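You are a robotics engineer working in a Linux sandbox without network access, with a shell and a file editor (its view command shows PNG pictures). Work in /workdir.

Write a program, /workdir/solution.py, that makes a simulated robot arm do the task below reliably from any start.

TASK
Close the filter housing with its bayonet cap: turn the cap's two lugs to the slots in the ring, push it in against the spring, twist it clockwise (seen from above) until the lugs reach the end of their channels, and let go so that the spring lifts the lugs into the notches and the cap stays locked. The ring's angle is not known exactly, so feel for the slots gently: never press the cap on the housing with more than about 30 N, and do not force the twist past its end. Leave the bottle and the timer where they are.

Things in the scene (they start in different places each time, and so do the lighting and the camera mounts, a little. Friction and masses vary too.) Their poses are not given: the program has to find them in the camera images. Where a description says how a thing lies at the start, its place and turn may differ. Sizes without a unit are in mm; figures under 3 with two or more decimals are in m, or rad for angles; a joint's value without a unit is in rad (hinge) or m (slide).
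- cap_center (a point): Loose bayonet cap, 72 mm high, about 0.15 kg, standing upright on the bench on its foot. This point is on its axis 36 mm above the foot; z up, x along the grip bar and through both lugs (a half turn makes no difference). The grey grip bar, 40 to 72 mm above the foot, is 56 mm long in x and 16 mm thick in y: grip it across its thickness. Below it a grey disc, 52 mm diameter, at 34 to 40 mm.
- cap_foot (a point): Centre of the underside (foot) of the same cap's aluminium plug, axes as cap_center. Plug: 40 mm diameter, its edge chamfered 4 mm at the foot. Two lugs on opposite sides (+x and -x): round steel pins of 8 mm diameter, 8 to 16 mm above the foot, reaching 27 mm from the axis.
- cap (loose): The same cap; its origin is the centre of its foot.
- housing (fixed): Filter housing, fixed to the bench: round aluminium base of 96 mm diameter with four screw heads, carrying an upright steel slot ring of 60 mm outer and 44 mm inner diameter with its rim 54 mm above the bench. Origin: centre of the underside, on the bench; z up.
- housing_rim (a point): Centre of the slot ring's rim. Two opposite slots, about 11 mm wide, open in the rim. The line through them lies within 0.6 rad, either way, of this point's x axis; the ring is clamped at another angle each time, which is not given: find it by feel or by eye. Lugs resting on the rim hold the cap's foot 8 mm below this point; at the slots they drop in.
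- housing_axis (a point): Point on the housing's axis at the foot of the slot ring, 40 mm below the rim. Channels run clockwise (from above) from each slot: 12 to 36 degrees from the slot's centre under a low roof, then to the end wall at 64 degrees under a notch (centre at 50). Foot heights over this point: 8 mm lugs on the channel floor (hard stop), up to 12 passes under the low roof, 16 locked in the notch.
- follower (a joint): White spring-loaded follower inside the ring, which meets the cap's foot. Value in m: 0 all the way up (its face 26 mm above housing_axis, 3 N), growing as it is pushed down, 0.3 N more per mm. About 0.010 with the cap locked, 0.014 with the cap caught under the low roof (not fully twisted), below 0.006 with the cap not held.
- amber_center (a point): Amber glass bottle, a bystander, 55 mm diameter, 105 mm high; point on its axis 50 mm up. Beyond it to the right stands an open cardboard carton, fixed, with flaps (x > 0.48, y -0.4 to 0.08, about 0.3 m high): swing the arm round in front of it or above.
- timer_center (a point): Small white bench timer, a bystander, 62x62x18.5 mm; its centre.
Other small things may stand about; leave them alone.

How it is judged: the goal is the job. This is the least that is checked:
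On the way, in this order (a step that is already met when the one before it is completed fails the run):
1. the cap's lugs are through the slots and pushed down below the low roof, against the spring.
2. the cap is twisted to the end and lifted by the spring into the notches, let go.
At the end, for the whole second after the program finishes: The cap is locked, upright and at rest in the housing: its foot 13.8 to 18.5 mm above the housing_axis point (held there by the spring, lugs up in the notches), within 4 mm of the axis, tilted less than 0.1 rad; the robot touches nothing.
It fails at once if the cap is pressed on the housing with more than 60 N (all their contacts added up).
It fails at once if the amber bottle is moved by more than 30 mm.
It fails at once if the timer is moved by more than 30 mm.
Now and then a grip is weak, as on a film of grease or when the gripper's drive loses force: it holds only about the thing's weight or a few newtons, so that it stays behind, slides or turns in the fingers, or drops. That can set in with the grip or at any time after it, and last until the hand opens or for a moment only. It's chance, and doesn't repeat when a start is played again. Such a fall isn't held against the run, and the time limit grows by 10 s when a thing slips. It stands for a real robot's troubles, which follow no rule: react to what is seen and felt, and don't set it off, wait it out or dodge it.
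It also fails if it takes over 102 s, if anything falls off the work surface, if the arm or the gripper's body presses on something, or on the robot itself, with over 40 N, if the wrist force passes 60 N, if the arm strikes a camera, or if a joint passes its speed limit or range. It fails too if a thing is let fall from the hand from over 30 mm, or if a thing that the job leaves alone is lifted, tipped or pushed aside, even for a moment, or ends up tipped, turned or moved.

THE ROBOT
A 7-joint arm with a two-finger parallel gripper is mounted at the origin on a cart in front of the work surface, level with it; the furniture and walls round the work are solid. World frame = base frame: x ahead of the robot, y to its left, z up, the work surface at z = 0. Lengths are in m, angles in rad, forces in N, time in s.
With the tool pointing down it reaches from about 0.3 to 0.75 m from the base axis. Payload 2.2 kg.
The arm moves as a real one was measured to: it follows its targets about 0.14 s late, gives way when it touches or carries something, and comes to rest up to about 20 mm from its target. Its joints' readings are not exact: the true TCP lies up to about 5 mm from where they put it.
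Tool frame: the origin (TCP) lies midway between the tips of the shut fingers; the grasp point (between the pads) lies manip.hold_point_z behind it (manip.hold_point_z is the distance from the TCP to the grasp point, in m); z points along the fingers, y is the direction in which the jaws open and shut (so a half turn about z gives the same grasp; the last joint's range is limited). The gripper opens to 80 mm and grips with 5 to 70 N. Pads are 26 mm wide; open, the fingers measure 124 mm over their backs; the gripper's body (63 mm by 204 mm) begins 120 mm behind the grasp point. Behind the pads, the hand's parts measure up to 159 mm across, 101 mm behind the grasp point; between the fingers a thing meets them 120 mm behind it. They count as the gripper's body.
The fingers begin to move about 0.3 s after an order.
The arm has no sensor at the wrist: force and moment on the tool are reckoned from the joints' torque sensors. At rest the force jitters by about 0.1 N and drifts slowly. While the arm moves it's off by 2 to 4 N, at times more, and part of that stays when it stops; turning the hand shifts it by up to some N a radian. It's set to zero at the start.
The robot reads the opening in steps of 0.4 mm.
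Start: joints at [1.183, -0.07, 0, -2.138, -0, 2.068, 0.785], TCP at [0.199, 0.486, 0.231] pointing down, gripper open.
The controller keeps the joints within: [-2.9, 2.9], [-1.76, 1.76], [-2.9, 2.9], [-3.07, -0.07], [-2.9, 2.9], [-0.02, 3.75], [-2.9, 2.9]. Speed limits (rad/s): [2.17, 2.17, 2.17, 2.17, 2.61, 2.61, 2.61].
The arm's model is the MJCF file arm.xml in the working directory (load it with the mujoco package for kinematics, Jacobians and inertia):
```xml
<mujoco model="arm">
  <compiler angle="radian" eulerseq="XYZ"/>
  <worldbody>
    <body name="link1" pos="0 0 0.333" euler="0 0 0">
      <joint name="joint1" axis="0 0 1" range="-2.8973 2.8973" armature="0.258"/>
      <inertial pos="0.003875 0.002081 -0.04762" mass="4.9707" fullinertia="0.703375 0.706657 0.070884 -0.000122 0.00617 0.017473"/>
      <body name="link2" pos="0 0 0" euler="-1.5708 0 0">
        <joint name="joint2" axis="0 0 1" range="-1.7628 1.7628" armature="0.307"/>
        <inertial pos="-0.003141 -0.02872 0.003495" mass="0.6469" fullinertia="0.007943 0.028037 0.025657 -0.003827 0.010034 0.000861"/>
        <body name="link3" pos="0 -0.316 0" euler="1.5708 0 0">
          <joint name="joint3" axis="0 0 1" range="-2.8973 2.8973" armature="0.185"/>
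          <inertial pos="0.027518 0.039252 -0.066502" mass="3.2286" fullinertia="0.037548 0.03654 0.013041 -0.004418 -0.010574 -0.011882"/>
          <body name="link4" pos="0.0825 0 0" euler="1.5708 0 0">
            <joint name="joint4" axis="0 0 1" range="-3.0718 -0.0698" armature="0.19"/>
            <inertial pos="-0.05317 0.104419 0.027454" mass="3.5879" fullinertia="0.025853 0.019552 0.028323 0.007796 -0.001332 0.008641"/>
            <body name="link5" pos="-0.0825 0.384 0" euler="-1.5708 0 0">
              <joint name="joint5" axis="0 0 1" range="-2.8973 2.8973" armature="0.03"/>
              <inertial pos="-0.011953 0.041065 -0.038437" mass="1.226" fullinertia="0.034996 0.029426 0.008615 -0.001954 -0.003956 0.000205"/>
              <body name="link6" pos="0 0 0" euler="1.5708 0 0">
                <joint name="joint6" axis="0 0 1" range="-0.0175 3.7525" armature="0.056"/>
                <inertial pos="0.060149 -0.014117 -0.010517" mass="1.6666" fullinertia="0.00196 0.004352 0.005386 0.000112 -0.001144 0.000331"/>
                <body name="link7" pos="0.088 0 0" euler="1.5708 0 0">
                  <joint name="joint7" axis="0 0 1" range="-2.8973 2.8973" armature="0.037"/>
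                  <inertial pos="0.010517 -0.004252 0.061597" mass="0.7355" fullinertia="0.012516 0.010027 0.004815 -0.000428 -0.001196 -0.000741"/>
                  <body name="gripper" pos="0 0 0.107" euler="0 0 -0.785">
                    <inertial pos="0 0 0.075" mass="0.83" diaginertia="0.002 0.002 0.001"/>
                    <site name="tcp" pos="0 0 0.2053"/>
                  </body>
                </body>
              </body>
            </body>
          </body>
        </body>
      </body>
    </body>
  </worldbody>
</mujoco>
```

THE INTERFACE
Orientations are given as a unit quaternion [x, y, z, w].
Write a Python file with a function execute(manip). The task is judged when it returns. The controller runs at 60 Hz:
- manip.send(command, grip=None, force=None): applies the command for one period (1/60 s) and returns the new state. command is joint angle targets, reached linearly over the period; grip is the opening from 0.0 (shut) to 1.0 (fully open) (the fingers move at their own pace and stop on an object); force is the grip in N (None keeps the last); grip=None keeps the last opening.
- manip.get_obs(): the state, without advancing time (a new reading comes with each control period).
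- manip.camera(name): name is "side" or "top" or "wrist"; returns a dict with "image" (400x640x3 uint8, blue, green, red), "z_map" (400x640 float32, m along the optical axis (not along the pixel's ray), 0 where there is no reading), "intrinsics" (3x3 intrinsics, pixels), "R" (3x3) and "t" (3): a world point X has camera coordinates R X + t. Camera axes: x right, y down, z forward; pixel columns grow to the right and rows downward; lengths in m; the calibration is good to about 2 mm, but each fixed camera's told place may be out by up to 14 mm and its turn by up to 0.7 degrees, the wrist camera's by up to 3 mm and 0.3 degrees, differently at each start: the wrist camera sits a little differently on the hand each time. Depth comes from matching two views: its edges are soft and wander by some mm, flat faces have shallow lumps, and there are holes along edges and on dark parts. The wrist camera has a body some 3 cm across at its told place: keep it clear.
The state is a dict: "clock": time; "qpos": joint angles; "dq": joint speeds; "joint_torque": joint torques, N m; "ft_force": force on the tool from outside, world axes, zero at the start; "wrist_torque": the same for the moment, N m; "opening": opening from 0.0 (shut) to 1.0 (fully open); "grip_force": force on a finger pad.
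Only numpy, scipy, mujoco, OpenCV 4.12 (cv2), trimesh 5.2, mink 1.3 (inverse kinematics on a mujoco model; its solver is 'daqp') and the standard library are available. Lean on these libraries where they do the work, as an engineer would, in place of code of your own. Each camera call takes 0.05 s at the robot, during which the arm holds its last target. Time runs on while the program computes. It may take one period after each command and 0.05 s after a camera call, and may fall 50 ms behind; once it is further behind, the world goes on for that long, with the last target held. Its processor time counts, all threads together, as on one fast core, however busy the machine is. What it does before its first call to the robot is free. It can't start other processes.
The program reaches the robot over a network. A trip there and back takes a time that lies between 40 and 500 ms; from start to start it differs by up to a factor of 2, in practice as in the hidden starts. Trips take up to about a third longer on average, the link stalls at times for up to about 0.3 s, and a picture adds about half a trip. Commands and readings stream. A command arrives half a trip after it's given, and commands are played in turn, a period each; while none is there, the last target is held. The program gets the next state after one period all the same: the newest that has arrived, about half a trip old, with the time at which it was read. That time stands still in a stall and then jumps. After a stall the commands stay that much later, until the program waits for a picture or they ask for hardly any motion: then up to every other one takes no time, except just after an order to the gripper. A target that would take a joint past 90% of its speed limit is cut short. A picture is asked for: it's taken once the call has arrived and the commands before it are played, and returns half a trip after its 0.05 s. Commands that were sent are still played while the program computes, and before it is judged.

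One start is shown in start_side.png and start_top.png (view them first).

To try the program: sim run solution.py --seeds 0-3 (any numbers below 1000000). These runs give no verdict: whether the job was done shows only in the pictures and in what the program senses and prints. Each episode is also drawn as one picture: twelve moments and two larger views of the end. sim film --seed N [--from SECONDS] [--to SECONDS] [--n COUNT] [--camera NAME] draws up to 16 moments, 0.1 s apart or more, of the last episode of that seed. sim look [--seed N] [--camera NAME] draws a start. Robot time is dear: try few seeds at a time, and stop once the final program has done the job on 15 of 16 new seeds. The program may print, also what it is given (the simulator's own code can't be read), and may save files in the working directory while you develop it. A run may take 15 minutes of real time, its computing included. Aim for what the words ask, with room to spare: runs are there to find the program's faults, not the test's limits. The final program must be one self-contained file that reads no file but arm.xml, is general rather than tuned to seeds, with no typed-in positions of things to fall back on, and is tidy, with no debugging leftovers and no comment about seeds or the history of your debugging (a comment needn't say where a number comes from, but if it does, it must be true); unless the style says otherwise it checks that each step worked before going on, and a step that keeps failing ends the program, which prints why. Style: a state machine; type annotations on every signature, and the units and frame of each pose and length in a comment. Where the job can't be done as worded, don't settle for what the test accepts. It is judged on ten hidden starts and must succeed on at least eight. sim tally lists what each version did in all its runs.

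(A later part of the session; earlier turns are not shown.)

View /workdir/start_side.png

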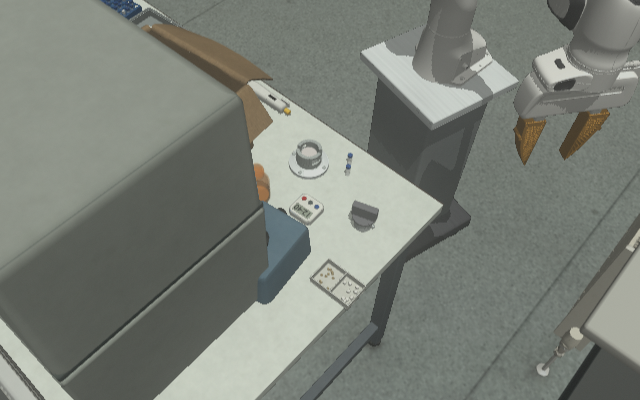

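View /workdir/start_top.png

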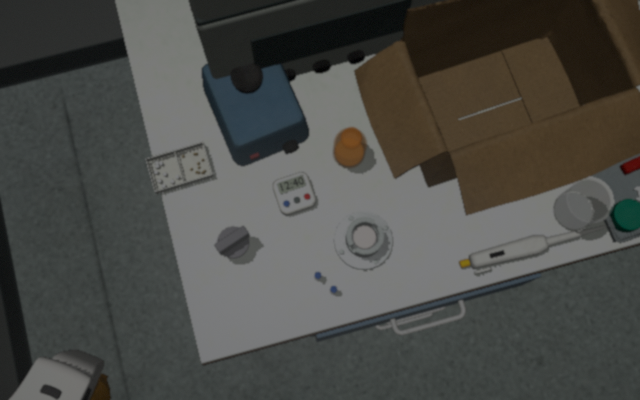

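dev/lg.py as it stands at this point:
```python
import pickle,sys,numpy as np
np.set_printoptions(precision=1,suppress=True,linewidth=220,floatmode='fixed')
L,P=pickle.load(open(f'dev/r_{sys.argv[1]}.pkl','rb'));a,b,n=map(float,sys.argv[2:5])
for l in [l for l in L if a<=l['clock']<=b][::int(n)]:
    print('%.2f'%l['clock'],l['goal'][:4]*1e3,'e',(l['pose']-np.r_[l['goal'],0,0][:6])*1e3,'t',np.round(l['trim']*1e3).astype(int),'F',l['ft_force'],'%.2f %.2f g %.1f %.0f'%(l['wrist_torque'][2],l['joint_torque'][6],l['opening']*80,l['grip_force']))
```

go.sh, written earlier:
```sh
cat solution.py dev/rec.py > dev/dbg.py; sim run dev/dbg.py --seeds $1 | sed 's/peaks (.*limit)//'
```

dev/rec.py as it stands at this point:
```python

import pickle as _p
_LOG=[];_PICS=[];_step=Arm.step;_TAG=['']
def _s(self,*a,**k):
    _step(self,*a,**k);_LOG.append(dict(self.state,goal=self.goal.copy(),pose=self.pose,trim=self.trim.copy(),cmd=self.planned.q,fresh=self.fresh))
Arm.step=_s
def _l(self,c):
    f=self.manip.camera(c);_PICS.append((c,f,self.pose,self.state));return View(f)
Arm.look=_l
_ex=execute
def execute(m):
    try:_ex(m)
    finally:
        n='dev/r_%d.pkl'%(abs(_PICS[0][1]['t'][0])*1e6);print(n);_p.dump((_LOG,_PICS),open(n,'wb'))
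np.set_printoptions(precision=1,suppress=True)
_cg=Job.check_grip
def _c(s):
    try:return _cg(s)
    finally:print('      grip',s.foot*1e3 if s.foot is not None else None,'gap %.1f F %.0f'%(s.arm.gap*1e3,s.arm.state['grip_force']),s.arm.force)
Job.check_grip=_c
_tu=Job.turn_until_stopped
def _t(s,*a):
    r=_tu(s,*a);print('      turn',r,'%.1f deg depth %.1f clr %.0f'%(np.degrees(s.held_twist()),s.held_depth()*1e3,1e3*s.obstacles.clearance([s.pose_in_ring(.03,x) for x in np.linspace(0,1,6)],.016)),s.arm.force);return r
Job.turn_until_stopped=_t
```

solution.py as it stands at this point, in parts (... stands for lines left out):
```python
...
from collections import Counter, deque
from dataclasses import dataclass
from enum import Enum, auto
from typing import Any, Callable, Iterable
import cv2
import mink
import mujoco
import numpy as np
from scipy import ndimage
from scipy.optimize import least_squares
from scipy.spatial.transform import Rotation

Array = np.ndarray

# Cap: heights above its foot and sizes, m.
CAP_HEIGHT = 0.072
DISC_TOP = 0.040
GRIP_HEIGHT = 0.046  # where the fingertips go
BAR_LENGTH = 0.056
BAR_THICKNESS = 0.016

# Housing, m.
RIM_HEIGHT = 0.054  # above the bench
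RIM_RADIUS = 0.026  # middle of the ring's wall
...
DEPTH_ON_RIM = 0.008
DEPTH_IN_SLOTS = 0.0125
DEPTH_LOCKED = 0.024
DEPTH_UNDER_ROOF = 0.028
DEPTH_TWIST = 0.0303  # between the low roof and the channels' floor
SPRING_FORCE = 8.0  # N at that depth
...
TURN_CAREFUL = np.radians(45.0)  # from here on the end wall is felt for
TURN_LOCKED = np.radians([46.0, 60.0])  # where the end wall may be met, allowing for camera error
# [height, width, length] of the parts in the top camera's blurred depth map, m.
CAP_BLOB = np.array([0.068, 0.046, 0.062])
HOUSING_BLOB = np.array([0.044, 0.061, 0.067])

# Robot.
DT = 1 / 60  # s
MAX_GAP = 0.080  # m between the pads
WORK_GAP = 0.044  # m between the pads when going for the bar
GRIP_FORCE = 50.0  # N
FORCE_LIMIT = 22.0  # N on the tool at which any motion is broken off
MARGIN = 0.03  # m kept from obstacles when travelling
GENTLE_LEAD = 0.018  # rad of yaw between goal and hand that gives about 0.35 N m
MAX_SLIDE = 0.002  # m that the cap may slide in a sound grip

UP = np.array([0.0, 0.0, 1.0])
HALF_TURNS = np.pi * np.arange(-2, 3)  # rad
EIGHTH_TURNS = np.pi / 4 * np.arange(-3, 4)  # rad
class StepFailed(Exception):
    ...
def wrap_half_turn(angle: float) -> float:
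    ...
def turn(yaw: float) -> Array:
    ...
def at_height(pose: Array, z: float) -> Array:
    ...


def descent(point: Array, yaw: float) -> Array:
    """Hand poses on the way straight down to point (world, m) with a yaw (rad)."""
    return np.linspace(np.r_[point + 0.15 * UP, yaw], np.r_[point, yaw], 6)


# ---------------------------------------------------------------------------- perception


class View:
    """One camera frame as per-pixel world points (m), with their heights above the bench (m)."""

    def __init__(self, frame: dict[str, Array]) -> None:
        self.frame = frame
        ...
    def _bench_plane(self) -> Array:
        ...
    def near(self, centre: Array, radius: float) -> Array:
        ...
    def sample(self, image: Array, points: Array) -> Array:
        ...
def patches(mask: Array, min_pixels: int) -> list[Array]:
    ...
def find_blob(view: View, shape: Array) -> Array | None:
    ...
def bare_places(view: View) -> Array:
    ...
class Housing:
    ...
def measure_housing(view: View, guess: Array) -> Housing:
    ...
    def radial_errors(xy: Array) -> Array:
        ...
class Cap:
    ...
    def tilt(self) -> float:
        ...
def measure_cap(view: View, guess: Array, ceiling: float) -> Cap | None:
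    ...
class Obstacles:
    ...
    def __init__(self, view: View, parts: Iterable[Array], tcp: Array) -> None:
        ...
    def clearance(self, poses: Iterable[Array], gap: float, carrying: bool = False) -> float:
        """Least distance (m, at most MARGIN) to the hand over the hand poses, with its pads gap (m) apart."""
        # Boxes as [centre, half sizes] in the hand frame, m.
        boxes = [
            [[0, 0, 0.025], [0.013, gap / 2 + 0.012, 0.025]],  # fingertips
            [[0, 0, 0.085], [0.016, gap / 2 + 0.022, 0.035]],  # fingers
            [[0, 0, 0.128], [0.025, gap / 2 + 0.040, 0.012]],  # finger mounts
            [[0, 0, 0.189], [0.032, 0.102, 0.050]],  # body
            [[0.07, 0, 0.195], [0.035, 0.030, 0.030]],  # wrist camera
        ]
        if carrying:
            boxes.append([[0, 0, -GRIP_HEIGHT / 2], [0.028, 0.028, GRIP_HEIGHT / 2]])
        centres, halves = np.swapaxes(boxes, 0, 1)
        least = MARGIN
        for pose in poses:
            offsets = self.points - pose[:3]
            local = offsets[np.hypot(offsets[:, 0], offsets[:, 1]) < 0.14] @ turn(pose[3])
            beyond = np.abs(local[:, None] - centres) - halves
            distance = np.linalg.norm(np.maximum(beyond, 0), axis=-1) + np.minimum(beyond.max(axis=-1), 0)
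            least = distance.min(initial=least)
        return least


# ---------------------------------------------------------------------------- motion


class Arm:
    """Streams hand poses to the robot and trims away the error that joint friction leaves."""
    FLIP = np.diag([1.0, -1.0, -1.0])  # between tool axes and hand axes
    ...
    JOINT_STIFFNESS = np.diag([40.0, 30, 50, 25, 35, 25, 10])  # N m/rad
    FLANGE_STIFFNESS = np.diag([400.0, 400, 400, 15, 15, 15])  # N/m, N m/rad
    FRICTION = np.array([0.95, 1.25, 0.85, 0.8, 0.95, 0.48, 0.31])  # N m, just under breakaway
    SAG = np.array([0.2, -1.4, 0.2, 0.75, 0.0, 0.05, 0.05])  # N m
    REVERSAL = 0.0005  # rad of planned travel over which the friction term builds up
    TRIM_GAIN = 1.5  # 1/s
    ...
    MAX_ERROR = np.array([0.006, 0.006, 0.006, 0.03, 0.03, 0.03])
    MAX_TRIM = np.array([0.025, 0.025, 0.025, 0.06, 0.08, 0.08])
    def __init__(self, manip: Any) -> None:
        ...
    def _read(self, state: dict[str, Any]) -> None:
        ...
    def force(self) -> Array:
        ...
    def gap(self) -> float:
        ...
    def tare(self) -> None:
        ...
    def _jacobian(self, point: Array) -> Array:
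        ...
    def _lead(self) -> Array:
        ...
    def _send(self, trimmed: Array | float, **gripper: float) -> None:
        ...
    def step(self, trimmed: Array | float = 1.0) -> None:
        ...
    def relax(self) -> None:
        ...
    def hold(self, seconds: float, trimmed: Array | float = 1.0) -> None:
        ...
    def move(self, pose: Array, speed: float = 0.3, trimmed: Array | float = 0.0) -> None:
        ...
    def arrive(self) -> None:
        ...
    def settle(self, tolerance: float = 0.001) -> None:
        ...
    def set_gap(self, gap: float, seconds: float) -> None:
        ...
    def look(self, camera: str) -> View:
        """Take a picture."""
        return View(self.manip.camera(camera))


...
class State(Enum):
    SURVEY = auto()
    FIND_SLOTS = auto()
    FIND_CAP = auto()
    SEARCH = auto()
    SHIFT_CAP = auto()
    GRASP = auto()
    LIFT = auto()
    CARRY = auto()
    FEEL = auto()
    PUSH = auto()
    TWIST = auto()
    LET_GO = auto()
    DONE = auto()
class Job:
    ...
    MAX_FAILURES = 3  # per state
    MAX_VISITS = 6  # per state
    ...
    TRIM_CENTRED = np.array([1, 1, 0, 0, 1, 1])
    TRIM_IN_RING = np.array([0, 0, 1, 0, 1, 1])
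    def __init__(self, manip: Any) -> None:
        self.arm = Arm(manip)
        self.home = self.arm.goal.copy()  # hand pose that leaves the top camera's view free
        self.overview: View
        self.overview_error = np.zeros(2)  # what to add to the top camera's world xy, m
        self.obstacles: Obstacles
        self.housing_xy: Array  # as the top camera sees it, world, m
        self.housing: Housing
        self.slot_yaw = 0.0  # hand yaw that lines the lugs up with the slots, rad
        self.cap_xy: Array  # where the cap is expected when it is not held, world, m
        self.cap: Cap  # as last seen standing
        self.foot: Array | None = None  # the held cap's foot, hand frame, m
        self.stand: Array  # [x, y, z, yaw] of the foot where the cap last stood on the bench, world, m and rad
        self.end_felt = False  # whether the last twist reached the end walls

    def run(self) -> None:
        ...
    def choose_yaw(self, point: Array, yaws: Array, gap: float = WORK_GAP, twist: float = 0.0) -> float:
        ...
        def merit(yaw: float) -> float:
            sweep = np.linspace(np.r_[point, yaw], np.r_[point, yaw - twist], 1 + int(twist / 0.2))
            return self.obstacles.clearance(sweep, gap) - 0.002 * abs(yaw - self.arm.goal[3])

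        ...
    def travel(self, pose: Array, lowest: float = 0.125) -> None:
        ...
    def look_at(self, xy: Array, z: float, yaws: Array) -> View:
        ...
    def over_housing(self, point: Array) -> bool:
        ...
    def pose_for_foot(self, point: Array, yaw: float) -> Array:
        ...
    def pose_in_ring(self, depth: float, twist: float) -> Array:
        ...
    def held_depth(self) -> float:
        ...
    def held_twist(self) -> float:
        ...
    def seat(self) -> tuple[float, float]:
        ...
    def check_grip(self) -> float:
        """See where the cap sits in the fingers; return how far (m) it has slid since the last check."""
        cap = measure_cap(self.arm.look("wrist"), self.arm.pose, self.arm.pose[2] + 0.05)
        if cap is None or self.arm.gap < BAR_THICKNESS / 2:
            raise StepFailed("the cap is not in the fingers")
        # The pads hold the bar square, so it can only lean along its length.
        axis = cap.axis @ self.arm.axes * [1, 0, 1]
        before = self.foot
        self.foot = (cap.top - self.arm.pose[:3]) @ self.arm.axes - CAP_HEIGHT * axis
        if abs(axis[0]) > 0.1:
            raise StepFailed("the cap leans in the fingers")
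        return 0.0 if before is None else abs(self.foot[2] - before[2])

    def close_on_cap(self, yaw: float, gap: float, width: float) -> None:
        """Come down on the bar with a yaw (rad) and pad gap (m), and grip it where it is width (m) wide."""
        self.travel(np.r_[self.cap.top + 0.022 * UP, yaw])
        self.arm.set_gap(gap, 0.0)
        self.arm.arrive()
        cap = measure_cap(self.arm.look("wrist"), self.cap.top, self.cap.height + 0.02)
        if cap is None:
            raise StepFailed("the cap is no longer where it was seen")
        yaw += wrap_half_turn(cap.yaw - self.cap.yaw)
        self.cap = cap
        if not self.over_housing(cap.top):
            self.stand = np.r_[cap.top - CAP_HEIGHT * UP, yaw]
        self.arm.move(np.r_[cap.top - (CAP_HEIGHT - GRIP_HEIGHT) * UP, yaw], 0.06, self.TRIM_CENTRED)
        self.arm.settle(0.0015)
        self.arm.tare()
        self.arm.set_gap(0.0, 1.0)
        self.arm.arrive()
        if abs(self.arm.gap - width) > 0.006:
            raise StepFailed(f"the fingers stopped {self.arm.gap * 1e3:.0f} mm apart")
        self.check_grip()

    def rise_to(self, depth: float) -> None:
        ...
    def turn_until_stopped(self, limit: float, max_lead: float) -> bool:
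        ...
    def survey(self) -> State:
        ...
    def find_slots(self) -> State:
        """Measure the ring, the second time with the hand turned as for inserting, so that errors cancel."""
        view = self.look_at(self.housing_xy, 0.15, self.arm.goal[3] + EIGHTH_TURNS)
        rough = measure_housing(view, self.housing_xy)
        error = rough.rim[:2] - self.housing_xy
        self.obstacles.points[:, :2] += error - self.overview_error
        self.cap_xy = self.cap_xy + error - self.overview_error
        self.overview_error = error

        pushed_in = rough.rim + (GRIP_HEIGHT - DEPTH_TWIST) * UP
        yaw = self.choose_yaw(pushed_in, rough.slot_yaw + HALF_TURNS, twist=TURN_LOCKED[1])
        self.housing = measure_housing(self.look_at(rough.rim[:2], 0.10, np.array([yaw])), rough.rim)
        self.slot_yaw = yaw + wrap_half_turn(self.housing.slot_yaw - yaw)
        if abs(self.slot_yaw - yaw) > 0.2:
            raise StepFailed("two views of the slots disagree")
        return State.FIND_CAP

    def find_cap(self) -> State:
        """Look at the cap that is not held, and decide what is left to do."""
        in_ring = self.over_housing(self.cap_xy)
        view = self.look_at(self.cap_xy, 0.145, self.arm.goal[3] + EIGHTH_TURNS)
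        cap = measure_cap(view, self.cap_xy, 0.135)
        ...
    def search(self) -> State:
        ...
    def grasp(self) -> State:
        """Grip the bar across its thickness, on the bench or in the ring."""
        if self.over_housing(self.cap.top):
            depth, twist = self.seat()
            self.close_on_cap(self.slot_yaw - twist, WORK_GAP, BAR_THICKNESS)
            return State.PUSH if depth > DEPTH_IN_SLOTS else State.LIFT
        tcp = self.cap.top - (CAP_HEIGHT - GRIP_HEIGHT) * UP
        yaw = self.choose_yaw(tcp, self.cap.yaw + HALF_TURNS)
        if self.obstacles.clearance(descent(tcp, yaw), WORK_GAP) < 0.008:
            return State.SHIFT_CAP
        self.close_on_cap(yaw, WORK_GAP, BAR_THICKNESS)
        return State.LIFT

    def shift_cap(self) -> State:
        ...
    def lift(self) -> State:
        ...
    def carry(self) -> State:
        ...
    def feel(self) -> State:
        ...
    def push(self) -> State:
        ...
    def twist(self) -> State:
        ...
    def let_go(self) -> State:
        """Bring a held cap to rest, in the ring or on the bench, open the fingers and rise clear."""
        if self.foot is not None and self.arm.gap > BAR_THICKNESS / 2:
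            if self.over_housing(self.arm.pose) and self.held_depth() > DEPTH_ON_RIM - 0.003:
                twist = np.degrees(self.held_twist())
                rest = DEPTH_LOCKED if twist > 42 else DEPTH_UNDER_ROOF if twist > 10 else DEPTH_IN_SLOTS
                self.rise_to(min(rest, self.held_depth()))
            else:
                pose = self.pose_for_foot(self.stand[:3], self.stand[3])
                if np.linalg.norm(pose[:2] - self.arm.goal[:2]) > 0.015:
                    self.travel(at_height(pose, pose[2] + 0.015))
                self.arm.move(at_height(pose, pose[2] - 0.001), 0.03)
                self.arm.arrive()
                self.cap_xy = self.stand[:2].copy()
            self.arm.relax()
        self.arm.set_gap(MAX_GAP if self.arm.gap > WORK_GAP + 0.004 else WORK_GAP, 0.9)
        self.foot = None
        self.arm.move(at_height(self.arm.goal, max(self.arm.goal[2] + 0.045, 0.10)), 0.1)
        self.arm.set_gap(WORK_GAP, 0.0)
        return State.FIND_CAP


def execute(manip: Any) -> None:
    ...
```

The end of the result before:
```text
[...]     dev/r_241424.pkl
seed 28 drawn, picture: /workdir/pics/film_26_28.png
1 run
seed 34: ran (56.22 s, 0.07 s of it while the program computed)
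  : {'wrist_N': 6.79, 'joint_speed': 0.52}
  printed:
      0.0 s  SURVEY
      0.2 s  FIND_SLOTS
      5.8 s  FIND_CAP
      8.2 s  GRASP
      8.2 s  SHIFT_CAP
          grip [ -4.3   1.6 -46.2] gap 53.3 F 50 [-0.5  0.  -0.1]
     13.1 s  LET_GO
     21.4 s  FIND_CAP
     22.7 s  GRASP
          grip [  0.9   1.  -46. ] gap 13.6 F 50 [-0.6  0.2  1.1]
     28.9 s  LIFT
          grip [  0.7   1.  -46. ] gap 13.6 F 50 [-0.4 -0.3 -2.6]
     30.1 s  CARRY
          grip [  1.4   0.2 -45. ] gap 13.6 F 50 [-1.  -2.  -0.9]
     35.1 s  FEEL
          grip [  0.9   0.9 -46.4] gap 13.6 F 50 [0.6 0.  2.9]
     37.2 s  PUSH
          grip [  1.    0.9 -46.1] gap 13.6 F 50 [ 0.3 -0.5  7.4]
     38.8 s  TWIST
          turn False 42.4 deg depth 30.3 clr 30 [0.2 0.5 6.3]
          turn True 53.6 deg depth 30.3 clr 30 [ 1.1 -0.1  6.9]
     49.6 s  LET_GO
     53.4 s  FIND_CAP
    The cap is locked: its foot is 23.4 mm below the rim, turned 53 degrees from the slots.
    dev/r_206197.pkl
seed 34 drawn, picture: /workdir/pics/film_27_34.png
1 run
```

```bash
cd /workdir; python dev/lg.py 218757 24 45 24; sim film --seed 14 --from 27 --to 42 --n 6 --camera top; sim film --seed 28 --from 23 --to 39 --n 6 --camera wrist; python - <<'E'
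import pickle
from solution import *
np.set_printoptions(precision=3,suppress=True)
for n in('218757','241424','203550'):
    L,P=pickle.load(open(f'dev/r_{n}.pkl','rb'));v=View(P[0][1]);h=find_blob(v,HOUSING_BLOB);c=find_blob(v,CAP_BLOB);O=Obstacles(v,[h,c],P[0][2])
    H=measure_housing(View(P[1][1]),h);O.points[:,:2]+=H.rim[:2]-h;print(n,H,h,P[1][2],P[2][2])
    k=[(O.clearance([l['pose']],l['opening']*.08),l['clock'],i) for i,l in list(enumerate(L))[::30]]
    print([(round(a*1e3),round(b,1)) for a,b,_ in k if a<.015]);l=L[min(k)[2]];pts=O.points.copy();r=[]
    for p in pts[np.linalg.norm(pts[:,:2]-l['pose'][:2],axis=1)<.14]:
        O.points=p[None];r.append((O.clearance([l['pose']],l['opening']*.08),*p,*((p-l['pose'][:3])@turn(l['pose'][3]))))
    print(np.array(sorted(r)[:3]))
E
```

```text
24.00 [ 504.7   48.1  104.3 -504.3] e [-0.8 -0.4  0.5 -1.4  0.3 -0.2] t [ 1  1  3 -4 -4  5] F [ 0.1  1.0 -1.1] 0.02 -0.01 g 13.6 50
24.40 [ 504.7   48.1  101.9 -504.3] e [-0.3 -0.4  3.2 -1.3 -0.5  0.3] t [ 1  1  3 -3 -4  5] F [-0.1  1.2 -1.7] 0.03 -0.15 g 13.6 50
24.79 [ 504.7   48.1   95.2 -504.3] e [-0.0 -0.3  6.7 -1.3 -0.9  0.6] t [ 1  1  3 -3 -4  5] F [ 0.5  1.3 -1.4] -0.02 -0.15 g 13.6 50
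25.17 [ 504.7   48.1   87.6 -504.3] e [ 0.6 -0.3  7.4 -1.3 -1.8  1.2] t [ 1  1  3 -3 -4  5] F [-0.1  1.6 -1.0] 0.08 0.02 g 13.6 50
25.57 [ 504.7   48.1   83.1 -504.3] e [ 0.4 -0.4  5.2 -1.6 -0.8  0.5] t [ 1  1  3 -3 -4  4] F [-1.1 -0.9 -1.6] 0.09 0.11 g 13.6 50
25.99 [ 504.7   48.1   82.8 -504.3] e [ 0.4 -0.5  4.5 -1.7 -0.8  0.5] t [ 1  1  3 -3 -4  4] F [-1.7 -0.6  1.4] 0.13 0.14 g 13.6 50
26.61 [ 504.6   48.2   80.3 -504.6] e [ 0.3 -0.6  6.1 -1.4 -1.1  0.7] t [ 1  1  2 -3 -3  4] F [-0.6 -0.8  2.1] 0.04 0.16 g 13.6 50
27.00 [ 504.6   48.3   75.5 -505.3] e [ 0.3 -0.8  5.0 -0.8 -0.9  0.5] t [ 1  1  1 -3 -3  4] F [-1.3 -2.1  4.6] 0.09 0.52 g 13.6 50
27.42 [ 504.6   48.5   70.8 -506.0] e [ 0.4 -1.0  3.5 -0.5  0.5 -0.6] t [ 1  1  1 -3 -3  4] F [ 1.7 -0.9  5.8] -0.15 0.28 g 13.6 50
28.04 [ 504.8   48.4   70.8 -524.9] e [ 0.2 -1.0  0.1 18.3  0.8 -0.7] t [ 1  1  1  0 -3  4] F [ 0.4 -1.5  7.4] 0.00 0.34 g 13.6 50
28.45 [ 504.9   48.5   70.8 -590.1] e [ 0.1 -1.0 -0.1 47.8  0.8 -0.8] t [ 1  1  1  0 -4  5] F [ 0.1 -0.2  6.9] 0.09 0.59 g 13.6 50
28.83 [ 505.0   48.5   70.8 -651.6] e [-0.1 -1.1 -0.5 50.0  0.0 -0.3] t [ 1  1  1  0 -4  5] F [ 1.0 -1.3  6.1] -0.03 0.31 g 13.6 50
29.25 [ 505.1   48.5   70.8 -680.2] e [-0.1 -1.1 -0.5 42.6 -0.0 -0.2] t [ 1  1  2  0 -4  5] F [ 0.3 -1.0  6.7] 0.04 0.32 g 13.6 50
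29.60 [ 505.1   48.5   70.8 -718.5] e [-0.2 -1.1 -0.5 50.0 -0.0 -0.2] t [ 1  1  2  0 -4  5] F [ 0.3 -0.8  7.6] 0.03 0.34 g 13.6 50
30.06 [ 505.2   48.6   70.8 -764.9] e [-0.3 -1.2 -0.5 46.9 -0.2 -0.4] t [ 1  1  2  0 -4  5] F [ 0.4 -1.4  7.1] 0.07 0.49 g 13.6 50
30.45 [ 505.3   48.6   70.8 -812.2] e [-0.4 -1.3 -0.5 48.0 -0.5 -0.7] t [ 1  1  2  0 -3  6] F [-0.5 -0.7  6.2] 0.17 0.54 g 13.6 50
30.85 [ 505.4   48.6   70.8 -860.5] e [-0.4 -1.3 -0.5 49.0 -0.5 -0.7] t [ 1  1  3  0 -3  6] F [ 1.2 -1.4  7.0] 0.02 0.42 g 13.6 50
31.24 [ 505.5   48.6   70.8 -906.6] e [-0.5 -1.3 -0.3 49.0 -0.4 -0.9] t [ 1  1  3  0 -3  7] F [ 0.8 -1.6  7.2] 0.00 0.47 g 13.6 50
31.65 [ 505.5   48.6   70.8 -953.8] e [-0.6 -1.3 -0.3 47.9 -0.3 -1.0] t [ 1  1  3  0 -3  7] F [0.2 0.1 7.2] 0.12 0.56 g 13.6 50
32.04 [  505.6    48.6    70.8 -1000.2] e [-0.7 -1.3 -0.3 48.0 -0.4 -1.0] t [ 1  1  3  0 -3  8] F [0.6 0.6 6.7] 0.07 0.47 g 13.6 50
32.45 [  505.7    48.6    70.8 -1047.6] e [-0.7 -1.3 -0.3 48.1 -0.4 -1.0] t [ 1  1  4  0 -2  8] F [-0.3  0.9  5.6] 0.15 0.56 g 13.6 50
32.86 [  505.8    48.6    70.8 -1095.3] e [-0.8 -1.3 -0.3 48.1 -0.5 -0.9] t [ 1  1  4  0 -2  9] F [-0.7  0.1  5.3] 0.14 0.45 g 13.6 50
33.25 [  505.9    48.6    70.8 -1140.5] e [-0.9 -1.3 -0.3 48.2 -0.5 -0.9] t [ 1  1  4  0 -2  9] F [-0.3  0.6  4.8] 0.09 0.43 g 13.6 50
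33.63 [  506.0    48.6    70.8 -1185.0] e [-1.0 -1.3 -0.3 48.1 -0.6 -0.9] t [ 1  1  4  0 -1 10] F [-0.6 -0.3  5.0] 0.07 0.45 g 13.6 50
34.06 [  506.0    48.6    70.8 -1234.2] e [-1.1 -1.3 -0.3 48.0 -0.6 -0.9] t [ 1  1  4  0 -1 10] F [-0.9 -0.5  7.8] 0.11 0.47 g 13.6 50
34.46 [  506.1    48.6    70.8 -1272.6] e [-1.1 -1.3 -0.3 39.5 -0.6 -0.8] t [ 1  1  4  0 -1 11] F [0.9 0.3 6.8] 0.05 0.48 g 13.6 50
34.85 [  506.1    48.5    70.8 -1294.9] e [-1.2 -1.2 -0.3 17.3 -0.7 -0.7] t [ 1  1  5  0  0 11] F [ 1.3 -0.6  6.1] -0.07 0.28 g 13.6 50
35.26 [  506.2    48.5    70.8 -1307.5] e [-1.2 -1.2 -0.2 17.7 -0.5 -0.5] t [ 1  1  5  0  0 12] F [ 0.4 -0.8  6.4] 0.02 0.34 g 13.6 50
35.61 [  506.2    48.5    70.8 -1321.3] e [-1.2 -1.2 -0.1 18.0 -0.5 -0.4] t [ 1  1  5  0  0 12] F [ 0.1 -0.9  6.0] 0.01 0.37 g 13.6 50
36.03 [  506.2    48.5    70.8 -1337.5] e [-1.2 -1.2 -0.0 17.3 -0.5 -0.2] t [ 1  1  5  0  0 12] F [ 0.2 -0.0  6.1] 0.04 0.41 g 13.6 50
36.45 [  506.2    48.5    70.8 -1354.4] e [-1.3 -1.1  0.0 17.3 -0.3 -0.2] t [ 1  1  5  0  1 12] F [-0.2  0.4  5.6] 0.12 0.46 g 13.6 50
36.85 [  506.3    48.5    70.8 -1371.3] e [-1.3 -1.1  0.0 17.7 -0.2 -0.2] t [ 1  1  5  0  1 12] F [-0.1  0.6  5.3] 0.13 0.48 g 13.6 50
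37.23 [  506.3    48.5    70.8 -1386.6] e [-1.4 -1.1  0.0 17.3 -0.2 -0.2] t [ 1  1  5  0  1 12] F [0.6 0.6 6.0] 0.09 0.45 g 13.6 50
37.65 [  506.3    48.5    70.8 -1403.0] e [-1.4 -1.1  0.0 17.1 -0.3 -0.1] t [ 1  1  5  0  1 12] F [-0.2 -0.2  5.6] 0.09 0.40 g 13.6 50
38.05 [  506.3    48.5    70.8 -1417.7] e [-1.2 -1.1  0.0 17.4 -0.3  0.4] t [ 1  1  5  0  1 12] F [0.8 0.7 5.4] 0.13 0.56 g 13.6 50
38.44 [  506.4    48.5    70.8 -1431.0] e [-1.1 -1.0  0.1 17.4 -0.3  0.9] t [ 1  1  5  0  1 12] F [1.8 0.7 5.4] 0.12 0.54 g 13.6 50
38.84 [  506.4    48.5    70.8 -1443.9] e [-0.9 -1.0  0.3 17.5 -0.3  1.3] t [ 1  1  5  0  2 11] F [1.4 0.1 4.7] 0.07 0.41 g 13.6 50
39.26 [  506.4    48.4    70.8 -1457.4] e [-0.5 -1.0  0.5 16.9 -0.3  2.0] t [ 1  1  4  0  2 10] F [1.0 0.3 5.0] 0.09 0.46 g 13.6 50
39.66 [  506.4    48.4    70.8 -1469.3] e [-0.4 -0.9  0.5 17.6 -0.3  2.1] t [1 1 4 0 2 9] F [ 1.7 -0.1  5.2] 0.10 0.48 g 13.6 50
40.06 [  506.4    48.4    70.8 -1476.2] e [-0.4 -0.9  0.5 17.7 -0.2  2.1] t [1 1 4 0 2 8] F [ 1.3 -0.1  5.0] 0.21 0.57 g 13.6 50
40.45 [  506.4    48.4    70.8 -1480.1] e [-0.3 -0.9  0.5 17.9 -0.2  1.3] t [1 1 3 0 2 7] F [1.3 0.4 5.5] 0.31 0.65 g 13.6 50
40.86 [  506.4    48.4    70.8 -1482.0] e [-0.3 -0.9  0.5 17.9 -0.2  0.6] t [1 1 3 0 2 6] F [1.4 0.4 5.7] 0.35 0.65 g 13.6 50
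41.24 [  506.4    48.5    71.9 -1444.5] e [ -0.2  -0.9  -0.7 -19.8  -0.2   0.5] t [1 1 3 0 2 6] F [1.3 0.5 5.8] 0.27 -0.35 g 13.6 50
41.66 [  506.4    48.5    75.0 -1444.5] e [-0.0 -0.9 -2.6 -1.2  0.1 -1.6] t [1 1 3 0 2 6] F [0.4 0.9 3.3] 0.10 -0.27 g 13.6 50
42.06 [  506.4    48.5    77.1 -1444.5] e [ 0.0 -0.9 -0.3 -1.2  0.1 -1.3] t [1 1 3 0 2 6] F [-0.1  1.5  2.0] 0.14 -0.19 g 13.6 50
43.31 [  506.4    47.6    77.1 -1445.8] e [ 0.1  0.0  0.2  0.3 -0.1 -1.3] t [ 1  1  3 -3 -4  5] F [ 0.4  0.8 -3.4] 0.16 0.29 g 13.6 50
43.70 [  506.4    47.6    77.1 -1445.8] e [ 0.1  0.0  0.2  0.3 -0.1 -1.3] t [ 1  1  3 -3 -4  5] F [ 0.8 -0.7 -1.8] 0.20 0.21 g 14.3 21
44.11 [  506.4    47.6    77.1 -1445.8] e [ -6.3  -0.6   1.2   0.4   0.4 -15.8] t [ 1  1  3 -3 -4  5] F [-4.4 -0.5  0.2] 0.05 0.23 g 43.6 2
44.49 [  506.4    47.6    97.2 -1445.8] e [ -6.7  -0.6 -18.4   0.4   0.4 -16.9] t [ 1  1  3 -3 -4  5] F [-1.9  0.5 -2.5] 0.06 0.23 g 44.0 1
44.92 [  506.4    47.6   122.2 -1445.8] e [  0.6   0.1 -12.8   0.4   0.1  -2.2] t [ 1  1  3 -3 -4  5] F [ 0.6  1.0 -0.8] 0.06 -0.12 g 44.0 0
picture: /workdir/pics/part_0_14.png
picture: /workdir/pics/part_1_28.png
218757 Housing(rim=array([0.506, 0.047, 0.055]), slot_yaw=np.float64(2.6185587198121167)) [0.502 0.057] [0.483 0.048 0.146 0.397 0.004 0.001] [ 0.487  0.058  0.098 -0.518  0.002 -0.002]
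[(13, 33.5), (11, 34.0), (7, 34.5), (3, 35.0), (2, 35.5), (2, 36.0), (2, 36.5), (1, 37.0), (1, 37.5), (1, 38.0), (-1, 38.5), (-2, 39.0), (-4, 39.5), (-5, 40.0), (-5, 40.5), (-5, 41.0), (-4, 41.5), (-1, 42.0), (0, 43.3), (0, 43.8), (1, 44.3), (8, 44.7)]
[[-0.005  0.596  0.03   0.216  0.027  0.088  0.145]
 [-0.004  0.604  0.03   0.216  0.028  0.096  0.145]
 [ 0.001  0.58   0.022  0.216  0.033  0.071  0.145]]
241424 Housing(rim=array([0.569, 0.15 , 0.053]), slot_yaw=np.float64(0.6635522403724758)) [0.569 0.159] [0.562 0.138 0.189 1.179 0.001 0.001] [0.554 0.136 0.18  0.667 0.001 0.   ]
[(11, 20.9), (8, 21.4), (8, 22.1), (4, 22.6), (-1, 23.1), (-2, 23.8), (-2, 24.3), (-1, 24.8), (-1, 25.3), (-1, 25.8), (-1, 26.3), (-1, 26.8), (-1, 27.3), (-1, 27.8), (-1, 28.3), (1, 28.8), (2, 29.3), (2, 29.8), (4, 30.3), (6, 30.8), (7, 31.3), (7, 31.8), (7, 32.3), (7, 32.8), (7, 33.3), (7, 33.8), (7, 34.3), (7, 34.8), (10, 35.3), (11, 35.8), (11, 37.2), (11, 37.7)]
[[-0.002  0.607  0.055  0.208 -0.028 -0.095  0.141]
 [-0.002  0.615  0.055  0.208 -0.022 -0.1    0.141]
 [ 0.001  0.607  0.047  0.208 -0.033 -0.101  0.141]]
203550 Housing(rim=array([0.471, 0.029, 0.052]), slot_yaw=np.float64(0.5404252131213887)) [0.478 0.038] [0.471 0.018 0.178 1.18  0.001 0.002] [0.453 0.017 0.098 0.543 0.001 0.001]
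[(12, 23.8), (9, 24.3), (6, 25.0), (7, 25.5), (11, 26.0), (14, 26.5)]
[[ 0.006  0.537 -0.025  0.2    0.029 -0.078  0.133]
 [ 0.006  0.545 -0.033  0.2    0.032 -0.089  0.133]
 [ 0.007  0.553 -0.041  0.2    0.035 -0.1    0.133]]
```

```bash
cd /workdir; python dev/lg.py 218757 43.6 44.5 3; sim film --seed 14 --from 43.5 --to 45 --n 4 --camera wrist
```

View /workdir/pics/part_2_14.png

```text
43.61 [  506.4    47.6    77.1 -1445.8] e [ 0.1  0.0  0.2  0.3 -0.1 -1.3] t [ 1  1  3 -3 -4  5] F [ 0.4  0.7 -3.5] 0.16 0.19 g 13.6 50
43.65 [  506.4    47.6    77.1 -1445.8] e [ 0.1  0.0  0.2  0.4 -0.1 -1.3] t [ 1  1  3 -3 -4  5] F [ 0.4  0.8 -3.5] 0.17 0.27 g 13.6 50
43.70 [  506.4    47.6    77.1 -1445.8] e [ 0.1  0.0  0.2  0.3 -0.1 -1.3] t [ 1  1  3 -3 -4  5] F [ 0.8 -0.7 -1.8] 0.20 0.21 g 14.3 21
43.74 [  506.4    47.6    77.1 -1445.8] e [ 0.1 -0.0  0.2  0.3 -0.1 -1.3] t [ 1  1  3 -3 -4  5] F [ 0.3  1.3 -1.7] 0.06 0.30 g 16.5 0
43.80 [  506.4    47.6    77.1 -1445.8] e [ 0.2  0.0  0.2  0.4 -0.1 -1.2] t [ 1  1  3 -3 -4  5] F [ 0.5  1.2 -1.3] 0.09 0.33 g 21.5 0
43.85 [  506.4    47.6    77.1 -1445.8] e [ 0.2  0.0  0.2  0.4 -0.1 -1.2] t [ 1  1  3 -3 -4  5] F [ 0.5  1.4 -1.4] 0.08 0.27 g 26.1 0
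43.90 [  506.4    47.6    77.1 -1445.8] e [ 0.2  0.0  0.2  0.4 -0.1 -1.2] t [ 1  1  3 -3 -4  5] F [ 0.6  1.4 -1.5] 0.10 0.21 g 31.1 0
43.95 [  506.4    47.6    77.1 -1445.8] e [-0.9 -0.1 -0.1  0.4 -0.0 -4.2] t [ 1  1  3 -3 -4  5] F [-11.5  -0.8   7.2] 0.10 0.19 g 35.8 7
44.01 [  506.4    47.6    77.1 -1445.8] e [ -4.2  -0.4   0.5   0.4   0.3 -12.6] t [ 1  1  3 -3 -4  5] F [-9.8 -0.9  4.6] 0.08 0.22 g 41.1 5
44.06 [  506.4    47.6    77.1 -1445.8] e [ -5.8  -0.5   1.3   0.4   0.4 -15.3] t [ 1  1  3 -3 -4  5] F [-5.1 -0.9 -1.2] -0.00 0.20 g 42.9 2
44.11 [  506.4    47.6    77.1 -1445.8] e [ -6.3  -0.6   1.2   0.4   0.4 -15.8] t [ 1  1  3 -3 -4  5] F [-4.4 -0.5  0.2] 0.05 0.23 g 43.6 2
44.16 [  506.4    47.6    77.1 -1445.8] e [ -6.3  -0.6   1.1   0.4   0.4 -15.9] t [ 1  1  3 -3 -4  5] F [-4.6 -0.5  0.7] 0.05 0.29 g 43.6 3
44.20 [  506.4    47.6    77.4 -1445.8] e [ -6.3  -0.6   0.9   0.4   0.4 -15.9] t [ 1  1  3 -3 -4  5] F [-4.8 -0.5  0.5] 0.06 0.25 g 44.0 3
44.26 [  506.4    47.6    78.6 -1445.8] e [ -6.3  -0.6  -0.4   0.4   0.4 -15.9] t [ 1  1  3 -3 -4  5] F [-4.9 -0.6  0.7] 0.04 0.24 g 44.0 3
44.29 [  506.4    47.6    80.9 -1445.8] e [ -6.3  -0.6  -2.6   0.4   0.4 -15.9] t [ 1  1  3 -3 -4  5] F [-5.1 -0.5  0.7] 0.05 0.33 g 44.0 3
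44.35 [  506.4    47.6    84.0 -1445.8] e [ -6.3  -0.6  -5.8   0.4   0.4 -15.9] t [ 1  1  3 -3 -4  5] F [-5.1 -0.4  0.7] 0.06 0.21 g 44.0 3
44.41 [  506.4    47.6    87.9 -1445.8] e [ -6.5  -0.6  -9.6   0.4   0.4 -16.5] t [ 1  1  3 -3 -4  5] F [-3.4  0.1 -0.3] 0.08 0.30 g 44.0 2
44.46 [  506.4    47.6    92.4 -1445.8] e [ -6.7  -0.6 -13.8   0.4   0.4 -16.7] t [ 1  1  3 -3 -4  5] F [-1.9  0.3 -1.9] 0.05 0.16 g 44.0 2
44.49 [  506.4    47.6    97.2 -1445.8] e [ -6.7  -0.6 -18.4   0.4   0.4 -16.9] t [ 1  1  3 -3 -4  5] F [-1.9  0.5 -2.5] 0.06 0.23 g 44.0 1
picture: /workdir/pics/part_2_14.png
```

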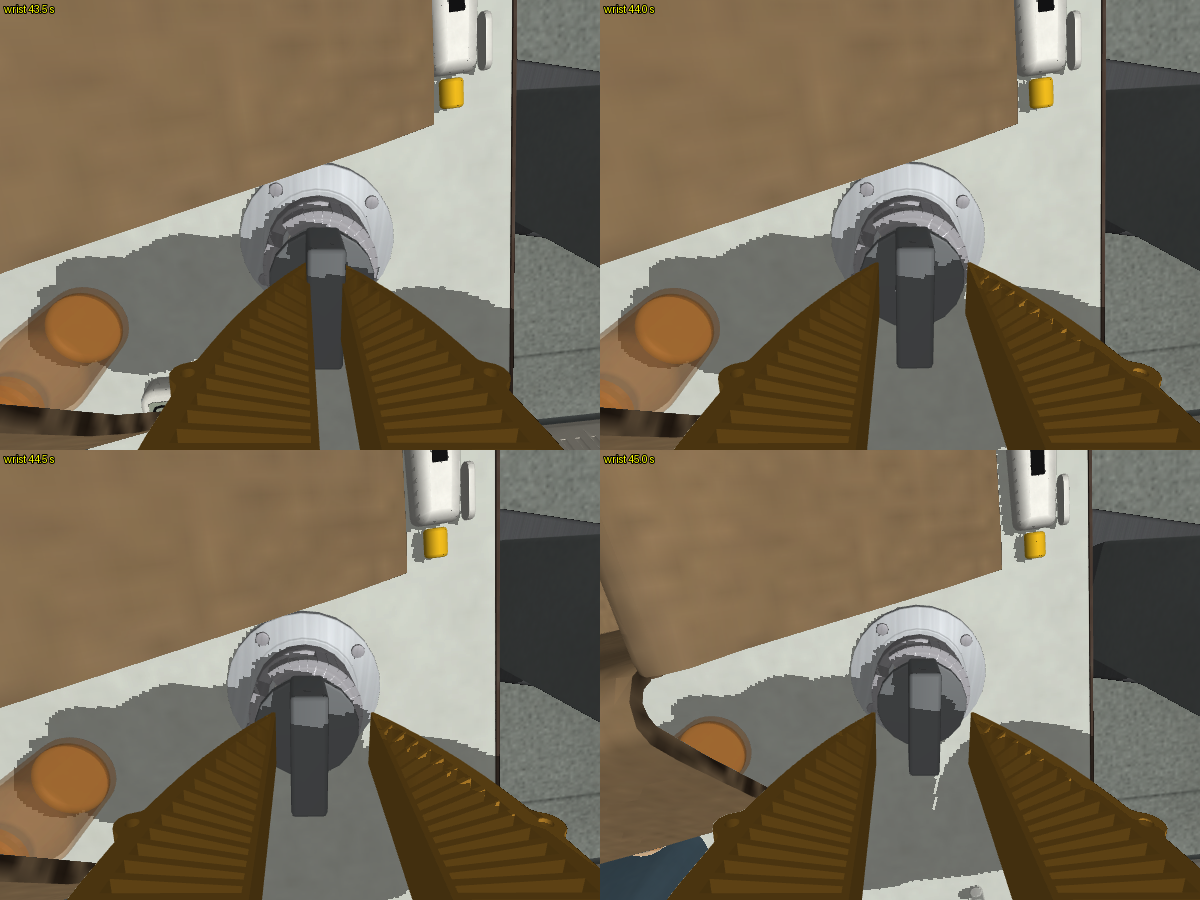

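```bash
cd /workdir; python - <<'E'
exec(open('dev/ed.py').read())
rep('GRIP_HEIGHT = 0.046  # where the fingertips go','GRIP_HEIGHTS = (0.046, 0.051, 0.056)  # where the fingertips may go, firmest first')
rep('[[0, 0, -GRIP_HEIGHT / 2], [0.028, 0.028, GRIP_HEIGHT / 2]])','[[0, 0, -0.026], [0.028, 0.028, 0.026]])  # cap')
rep('WORK_GAP = 0.044','WORK_GAP = 0.036')
rep('''        return least

''','''        return least

    def sight_clearance(self, pose: Array) -> float:
        """Least distance (m, at most 0.05) to the wrist camera's line of sight past the TCP at a hand pose."""
        towards_camera = turn(pose[3]) @ WRIST_CAMERA / np.linalg.norm(WRIST_CAMERA)
        return np.linalg.norm(np.cross(self.points - pose[:3], towards_camera), axis=1).min(initial=0.05)

''')
rep('GRIP_FORCE = 50','WRIST_CAMERA = np.array([0.083, 0.011, 0.185])  # hand frame, m\nGRIP_FORCE = 50')
rep('''            return self.obstacles.clearance(sweep, gap) - 0.002''','''            sight = min(self.obstacles.sight_clearance(pose) for pose in sweep)
            return self.obstacles.clearance(sweep, gap) + 0.5 * sight - 0.002''')
rep('''        pushed_in = rough.rim + (GRIP_HEIGHT - DEPTH_TWIST) * UP
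''','''        pushed_in = rough.rim + (GRIP_HEIGHTS[0] - DEPTH_TWIST) * UP
''')
rep('''slots disagree")
''','''slots disagree")

        # Gripping higher up the bar keeps the hand above what stands beside the housing.
        for self.grip_height in GRIP_HEIGHTS:
            pushed_in = self.housing.rim + (self.grip_height - DEPTH_TWIST) * UP
            if self.obstacles.clearance(twisting(pushed_in, self.slot_yaw, TURN_LOCKED[1]), WORK_GAP) > 0.008:
                break
''')
rep('np.linspace(np.r_[point, yaw], np.r_[point, yaw - twist], 1 + int(twist / 0.2))','twisting(point, yaw, twist)')
rep('''# ---------------------------------------------------------------------------- perception
''','''def twisting(point: Array, yaw: float, twist: float) -> Array:
    """Hand poses of a clockwise twist (rad) from a yaw (rad) at point (world, m)."""
    return np.linspace(np.r_[point, yaw], np.r_[point, yaw - twist], 1 + int(twist / 0.2))


# ---------------------------------------------------------------------------- perception
''')
s=s.replace('(CAP_HEIGHT - GRIP_HEIGHT)','(CAP_HEIGHT - self.grip_height)')
rep('''        self.cap_xy: Array  #''','''        self.grip_height = GRIP_HEIGHTS[0]  # of the fingertips above the cap's foot, m
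        self.cap_xy: Array  #''')
rep('MAX_GAP if self.arm.gap > WORK_GAP + 0.004 else WORK_GAP, 0.9','np.clip(self.arm.gap + 0.013, BAR_THICKNESS + 0.010, MAX_GAP), 0.9')
rep('''        return View(self.manip.camera(camera))''','''        frame = self.manip.camera(camera)
        self._read(self.manip.get_obs())
        return View(frame)''')
rep('''        # The pads hold the bar square, so it can only lean along its length.
        axis = cap.axis @ self.arm.axes * [1, 0, 1]
''','''        # The pads let the cap lean only along the hand's x, and only the bar's length shows a lean well.
        axis = cap.axis @ self.arm.axes * [self.arm.gap < WORK_GAP, 0, 1]
''')
save()
E
sed -i 's/f=self.manip.camera(c);/f=self.manip.camera(c);self._read(self.manip.get_obs());/' dev/rec.py
sh dev/go.sh 14; sh dev/go.sh 100-111 > dev/o1.txt; grep -E "^seed.*(ran|stopped)|wrist_N|fail|Giving|locked|Error|turn True|SHIFT|pkl" dev/o1.txt; grep grip dev/o1.txt | grep -v "F 50"
```

```text
seed 14: ran (46.18 s, 0.31 s of it while the program computed)
  : {'wrist_N': 6.04, 'joint_speed': 0.64}
  printed:
      0.0 s  SURVEY
      0.2 s  FIND_SLOTS
      7.1 s  FIND_CAP
      8.7 s  GRASP
          grip [  1.8  -1.  -55.9] gap 13.6 F 50 [ 0.1 -0.2 -0.4]
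     14.7 s  LIFT
          grip [  1.6  -1.1 -56. ] gap 13.6 F 50 [ 0.3 -1.5 -3.3]
     15.9 s  CARRY
          grip [  2.   -0.9 -56.3] gap 13.6 F 50 [ 0.9 -1.5 -3.6]
     23.4 s  FEEL
          grip [  2.1  -1.  -56. ] gap 13.6 F 50 [-0.8  0.7  2.5]
     25.8 s  PUSH
          grip [  1.8  -1.  -55.9] gap 13.6 F 50 [-0.6 -0.9  6.6]
     27.4 s  TWIST
          turn False 42.5 deg depth 30.3 clr 4 [-0.1 -0.7  5.1]
          turn True 54.6 deg depth 30.3 clr 4 [ 1.  -0.6  6.3]
     39.6 s  LET_GO
     43.4 s  FIND_CAP
    The cap is locked: its foot is 23.6 mm below the rim, turned 52 degrees from the slots.
    dev/r_218757.pkl
seed 14 drawn, picture: /workdir/pics/film_28_14.png
1 run
seed 100: ran (41.38 s, 0.21 s of it while the program computed)
  : {'wrist_N': 6.23, 'joint_speed': 0.55}
          turn True 54.5 deg depth 30.1 clr 24 [-0.7  1.6  8. ]
    The cap is locked: its foot is 23.8 mm below the rim, turned 52 degrees from the slots.
    dev/r_219621.pkl
seed 101: ran (45.05 s, 0.23 s of it while the program computed)
  : {'wrist_N': 7.07, 'joint_speed': 0.68}
          turn True 55.6 deg depth 30.3 clr 11 [ 3.1 -1.1  7.6]
    The cap is locked: its foot is 23.8 mm below the rim, turned 55 degrees from the slots.
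    dev/r_222999.pkl
seed 102: ran (38.47 s, 0.17 s of it while the program computed)
  : {'wrist_N': 7.41, 'joint_speed': 0.55}
          turn True 53.5 deg depth 30.4 clr 30 [ 1.2 -4.9  6.5]
    The cap is locked: its foot is 23.7 mm below the rim, turned 52 degrees from the slots.
    dev/r_248389.pkl
seed 103: stopped at 112.01 s: out of time (112.01 s, 0.46 s of it while the program computed)
  : {'wrist_N': 23.42, 'joint_speed': 0.65}
          turn True 19.0 deg depth 30.9 clr -2 [0.9 0.5 5.5]
    TWIST failed: the twist jams at 19 degrees.
          turn True 21.4 deg depth 30.4 clr -1 [0.2 2.4 7.3]
    TWIST failed: the twist jams at 21 degrees.
    PUSH failed: the cap does not go deep enough.
    GRASP failed: the hand met 22 N.
    GRASP failed: the hand met 22 N.
    dev/r_214868.pkl
seed 104: ran (40.48 s, 0.17 s of it while the program computed)
  : {'wrist_N': 6.89, 'joint_speed': 0.54}
          turn True 54.9 deg depth 30.1 clr 30 [-0.1 -0.8  6.9]
    The cap is locked: its foot is 23.6 mm below the rim, turned 54 degrees from the slots.
    dev/r_172167.pkl
seed 105: ran (45.07 s, 0.18 s of it while the program computed)
  : {'wrist_N': 7.14, 'joint_speed': 0.71}
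          turn True 56.5 deg depth 30.3 clr 17 [3.  0.7 6.2]
    The cap is locked: its foot is 23.6 mm below the rim, turned 53 degrees from the slots.
    dev/r_266149.pkl
seed 106: ran (54.93 s, 0.34 s of it while the program computed)
  : {'wrist_N': 7.01, 'joint_speed': 0.64}
          turn True 55.8 deg depth 30.1 clr 12 [1.9 1.4 6.5]
    The cap is locked: its foot is 23.8 mm below the rim, turned 54 degrees from the slots.
    dev/r_180396.pkl
seed 107: ran (45.59 s, 0.24 s of it while the program computed)
  : {'wrist_N': 7.67, 'joint_speed': 0.67}
          turn True 54.8 deg depth 29.6 clr 2 [ 0.5 -0.9  6.6]
    The cap is locked: its foot is 23.6 mm below the rim, turned 53 degrees from the slots.
    dev/r_167307.pkl
seed 108: ran (43.33 s, 0.2 s of it while the program computed)
  : {'wrist_N': 6.77, 'joint_speed': 0.64}
          turn True 54.4 deg depth 29.8 clr 30 [-1.7 -1.3  6.7]
    The cap is locked: its foot is 23.6 mm below the rim, turned 53 degrees from the slots.
    dev/r_159593.pkl
seed 109: ran (55.25 s, 0.2 s of it while the program computed)
  : {'wrist_N': 7.44, 'joint_speed': 0.52}
    PUSH failed: the cap slid in the fingers.
          turn True 55.2 deg depth 30.6 clr 13 [2.7 0.  4. ]
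    The cap is locked: its foot is 23.5 mm below the rim, turned 52 degrees from the slots.
    dev/r_190970.pkl
seed 110: ran (40.37 s, 0.13 s of it while the program computed)
  : {'wrist_N': 7.3, 'joint_speed': 0.55}
          turn True 55.1 deg depth 29.6 clr 30 [-1.9  2.2  7.9]
    The cap is locked: its foot is 23.5 mm below the rim, turned 53 degrees from the slots.
    dev/r_183098.pkl
seed 111: ran (44.76 s, 0.18 s of it while the program computed)
  : {'wrist_N': 6.89, 'joint_speed': 0.61}
          turn True 54.9 deg depth 30.0 clr 30 [-2.  -0.5  6.7]
    The cap is locked: its foot is 23.6 mm below the rim, turned 53 degrees from the slots.
    dev/r_180301.pkl
          grip [  1.3  -1.6 -55.9] gap 13.6 F 51 [-2.   0.1  4.5]
          grip [  1.6  -1.6 -56. ] gap 13.6 F 51 [0.5 1.  6.2]
          grip [  2.3  -1.7 -56.8] gap 11.8 F 53 [-1.2  0.1 10.1]
          grip [  2.   -3.2 -45.1] gap 14.0 F 27 [-0.6 -0.1  0.4]
          grip [  1.8  -3.2 -45.2] gap 14.0 F 27 [-1.5 -0.4 -3.7]
          grip [  2.2  -2.6 -45.2] gap 14.0 F 27 [-2.5 -0.4 -3.2]
          grip [  2.   -3.2 -45. ] gap 14.0 F 27 [-0.6  0.1  2.4]
```

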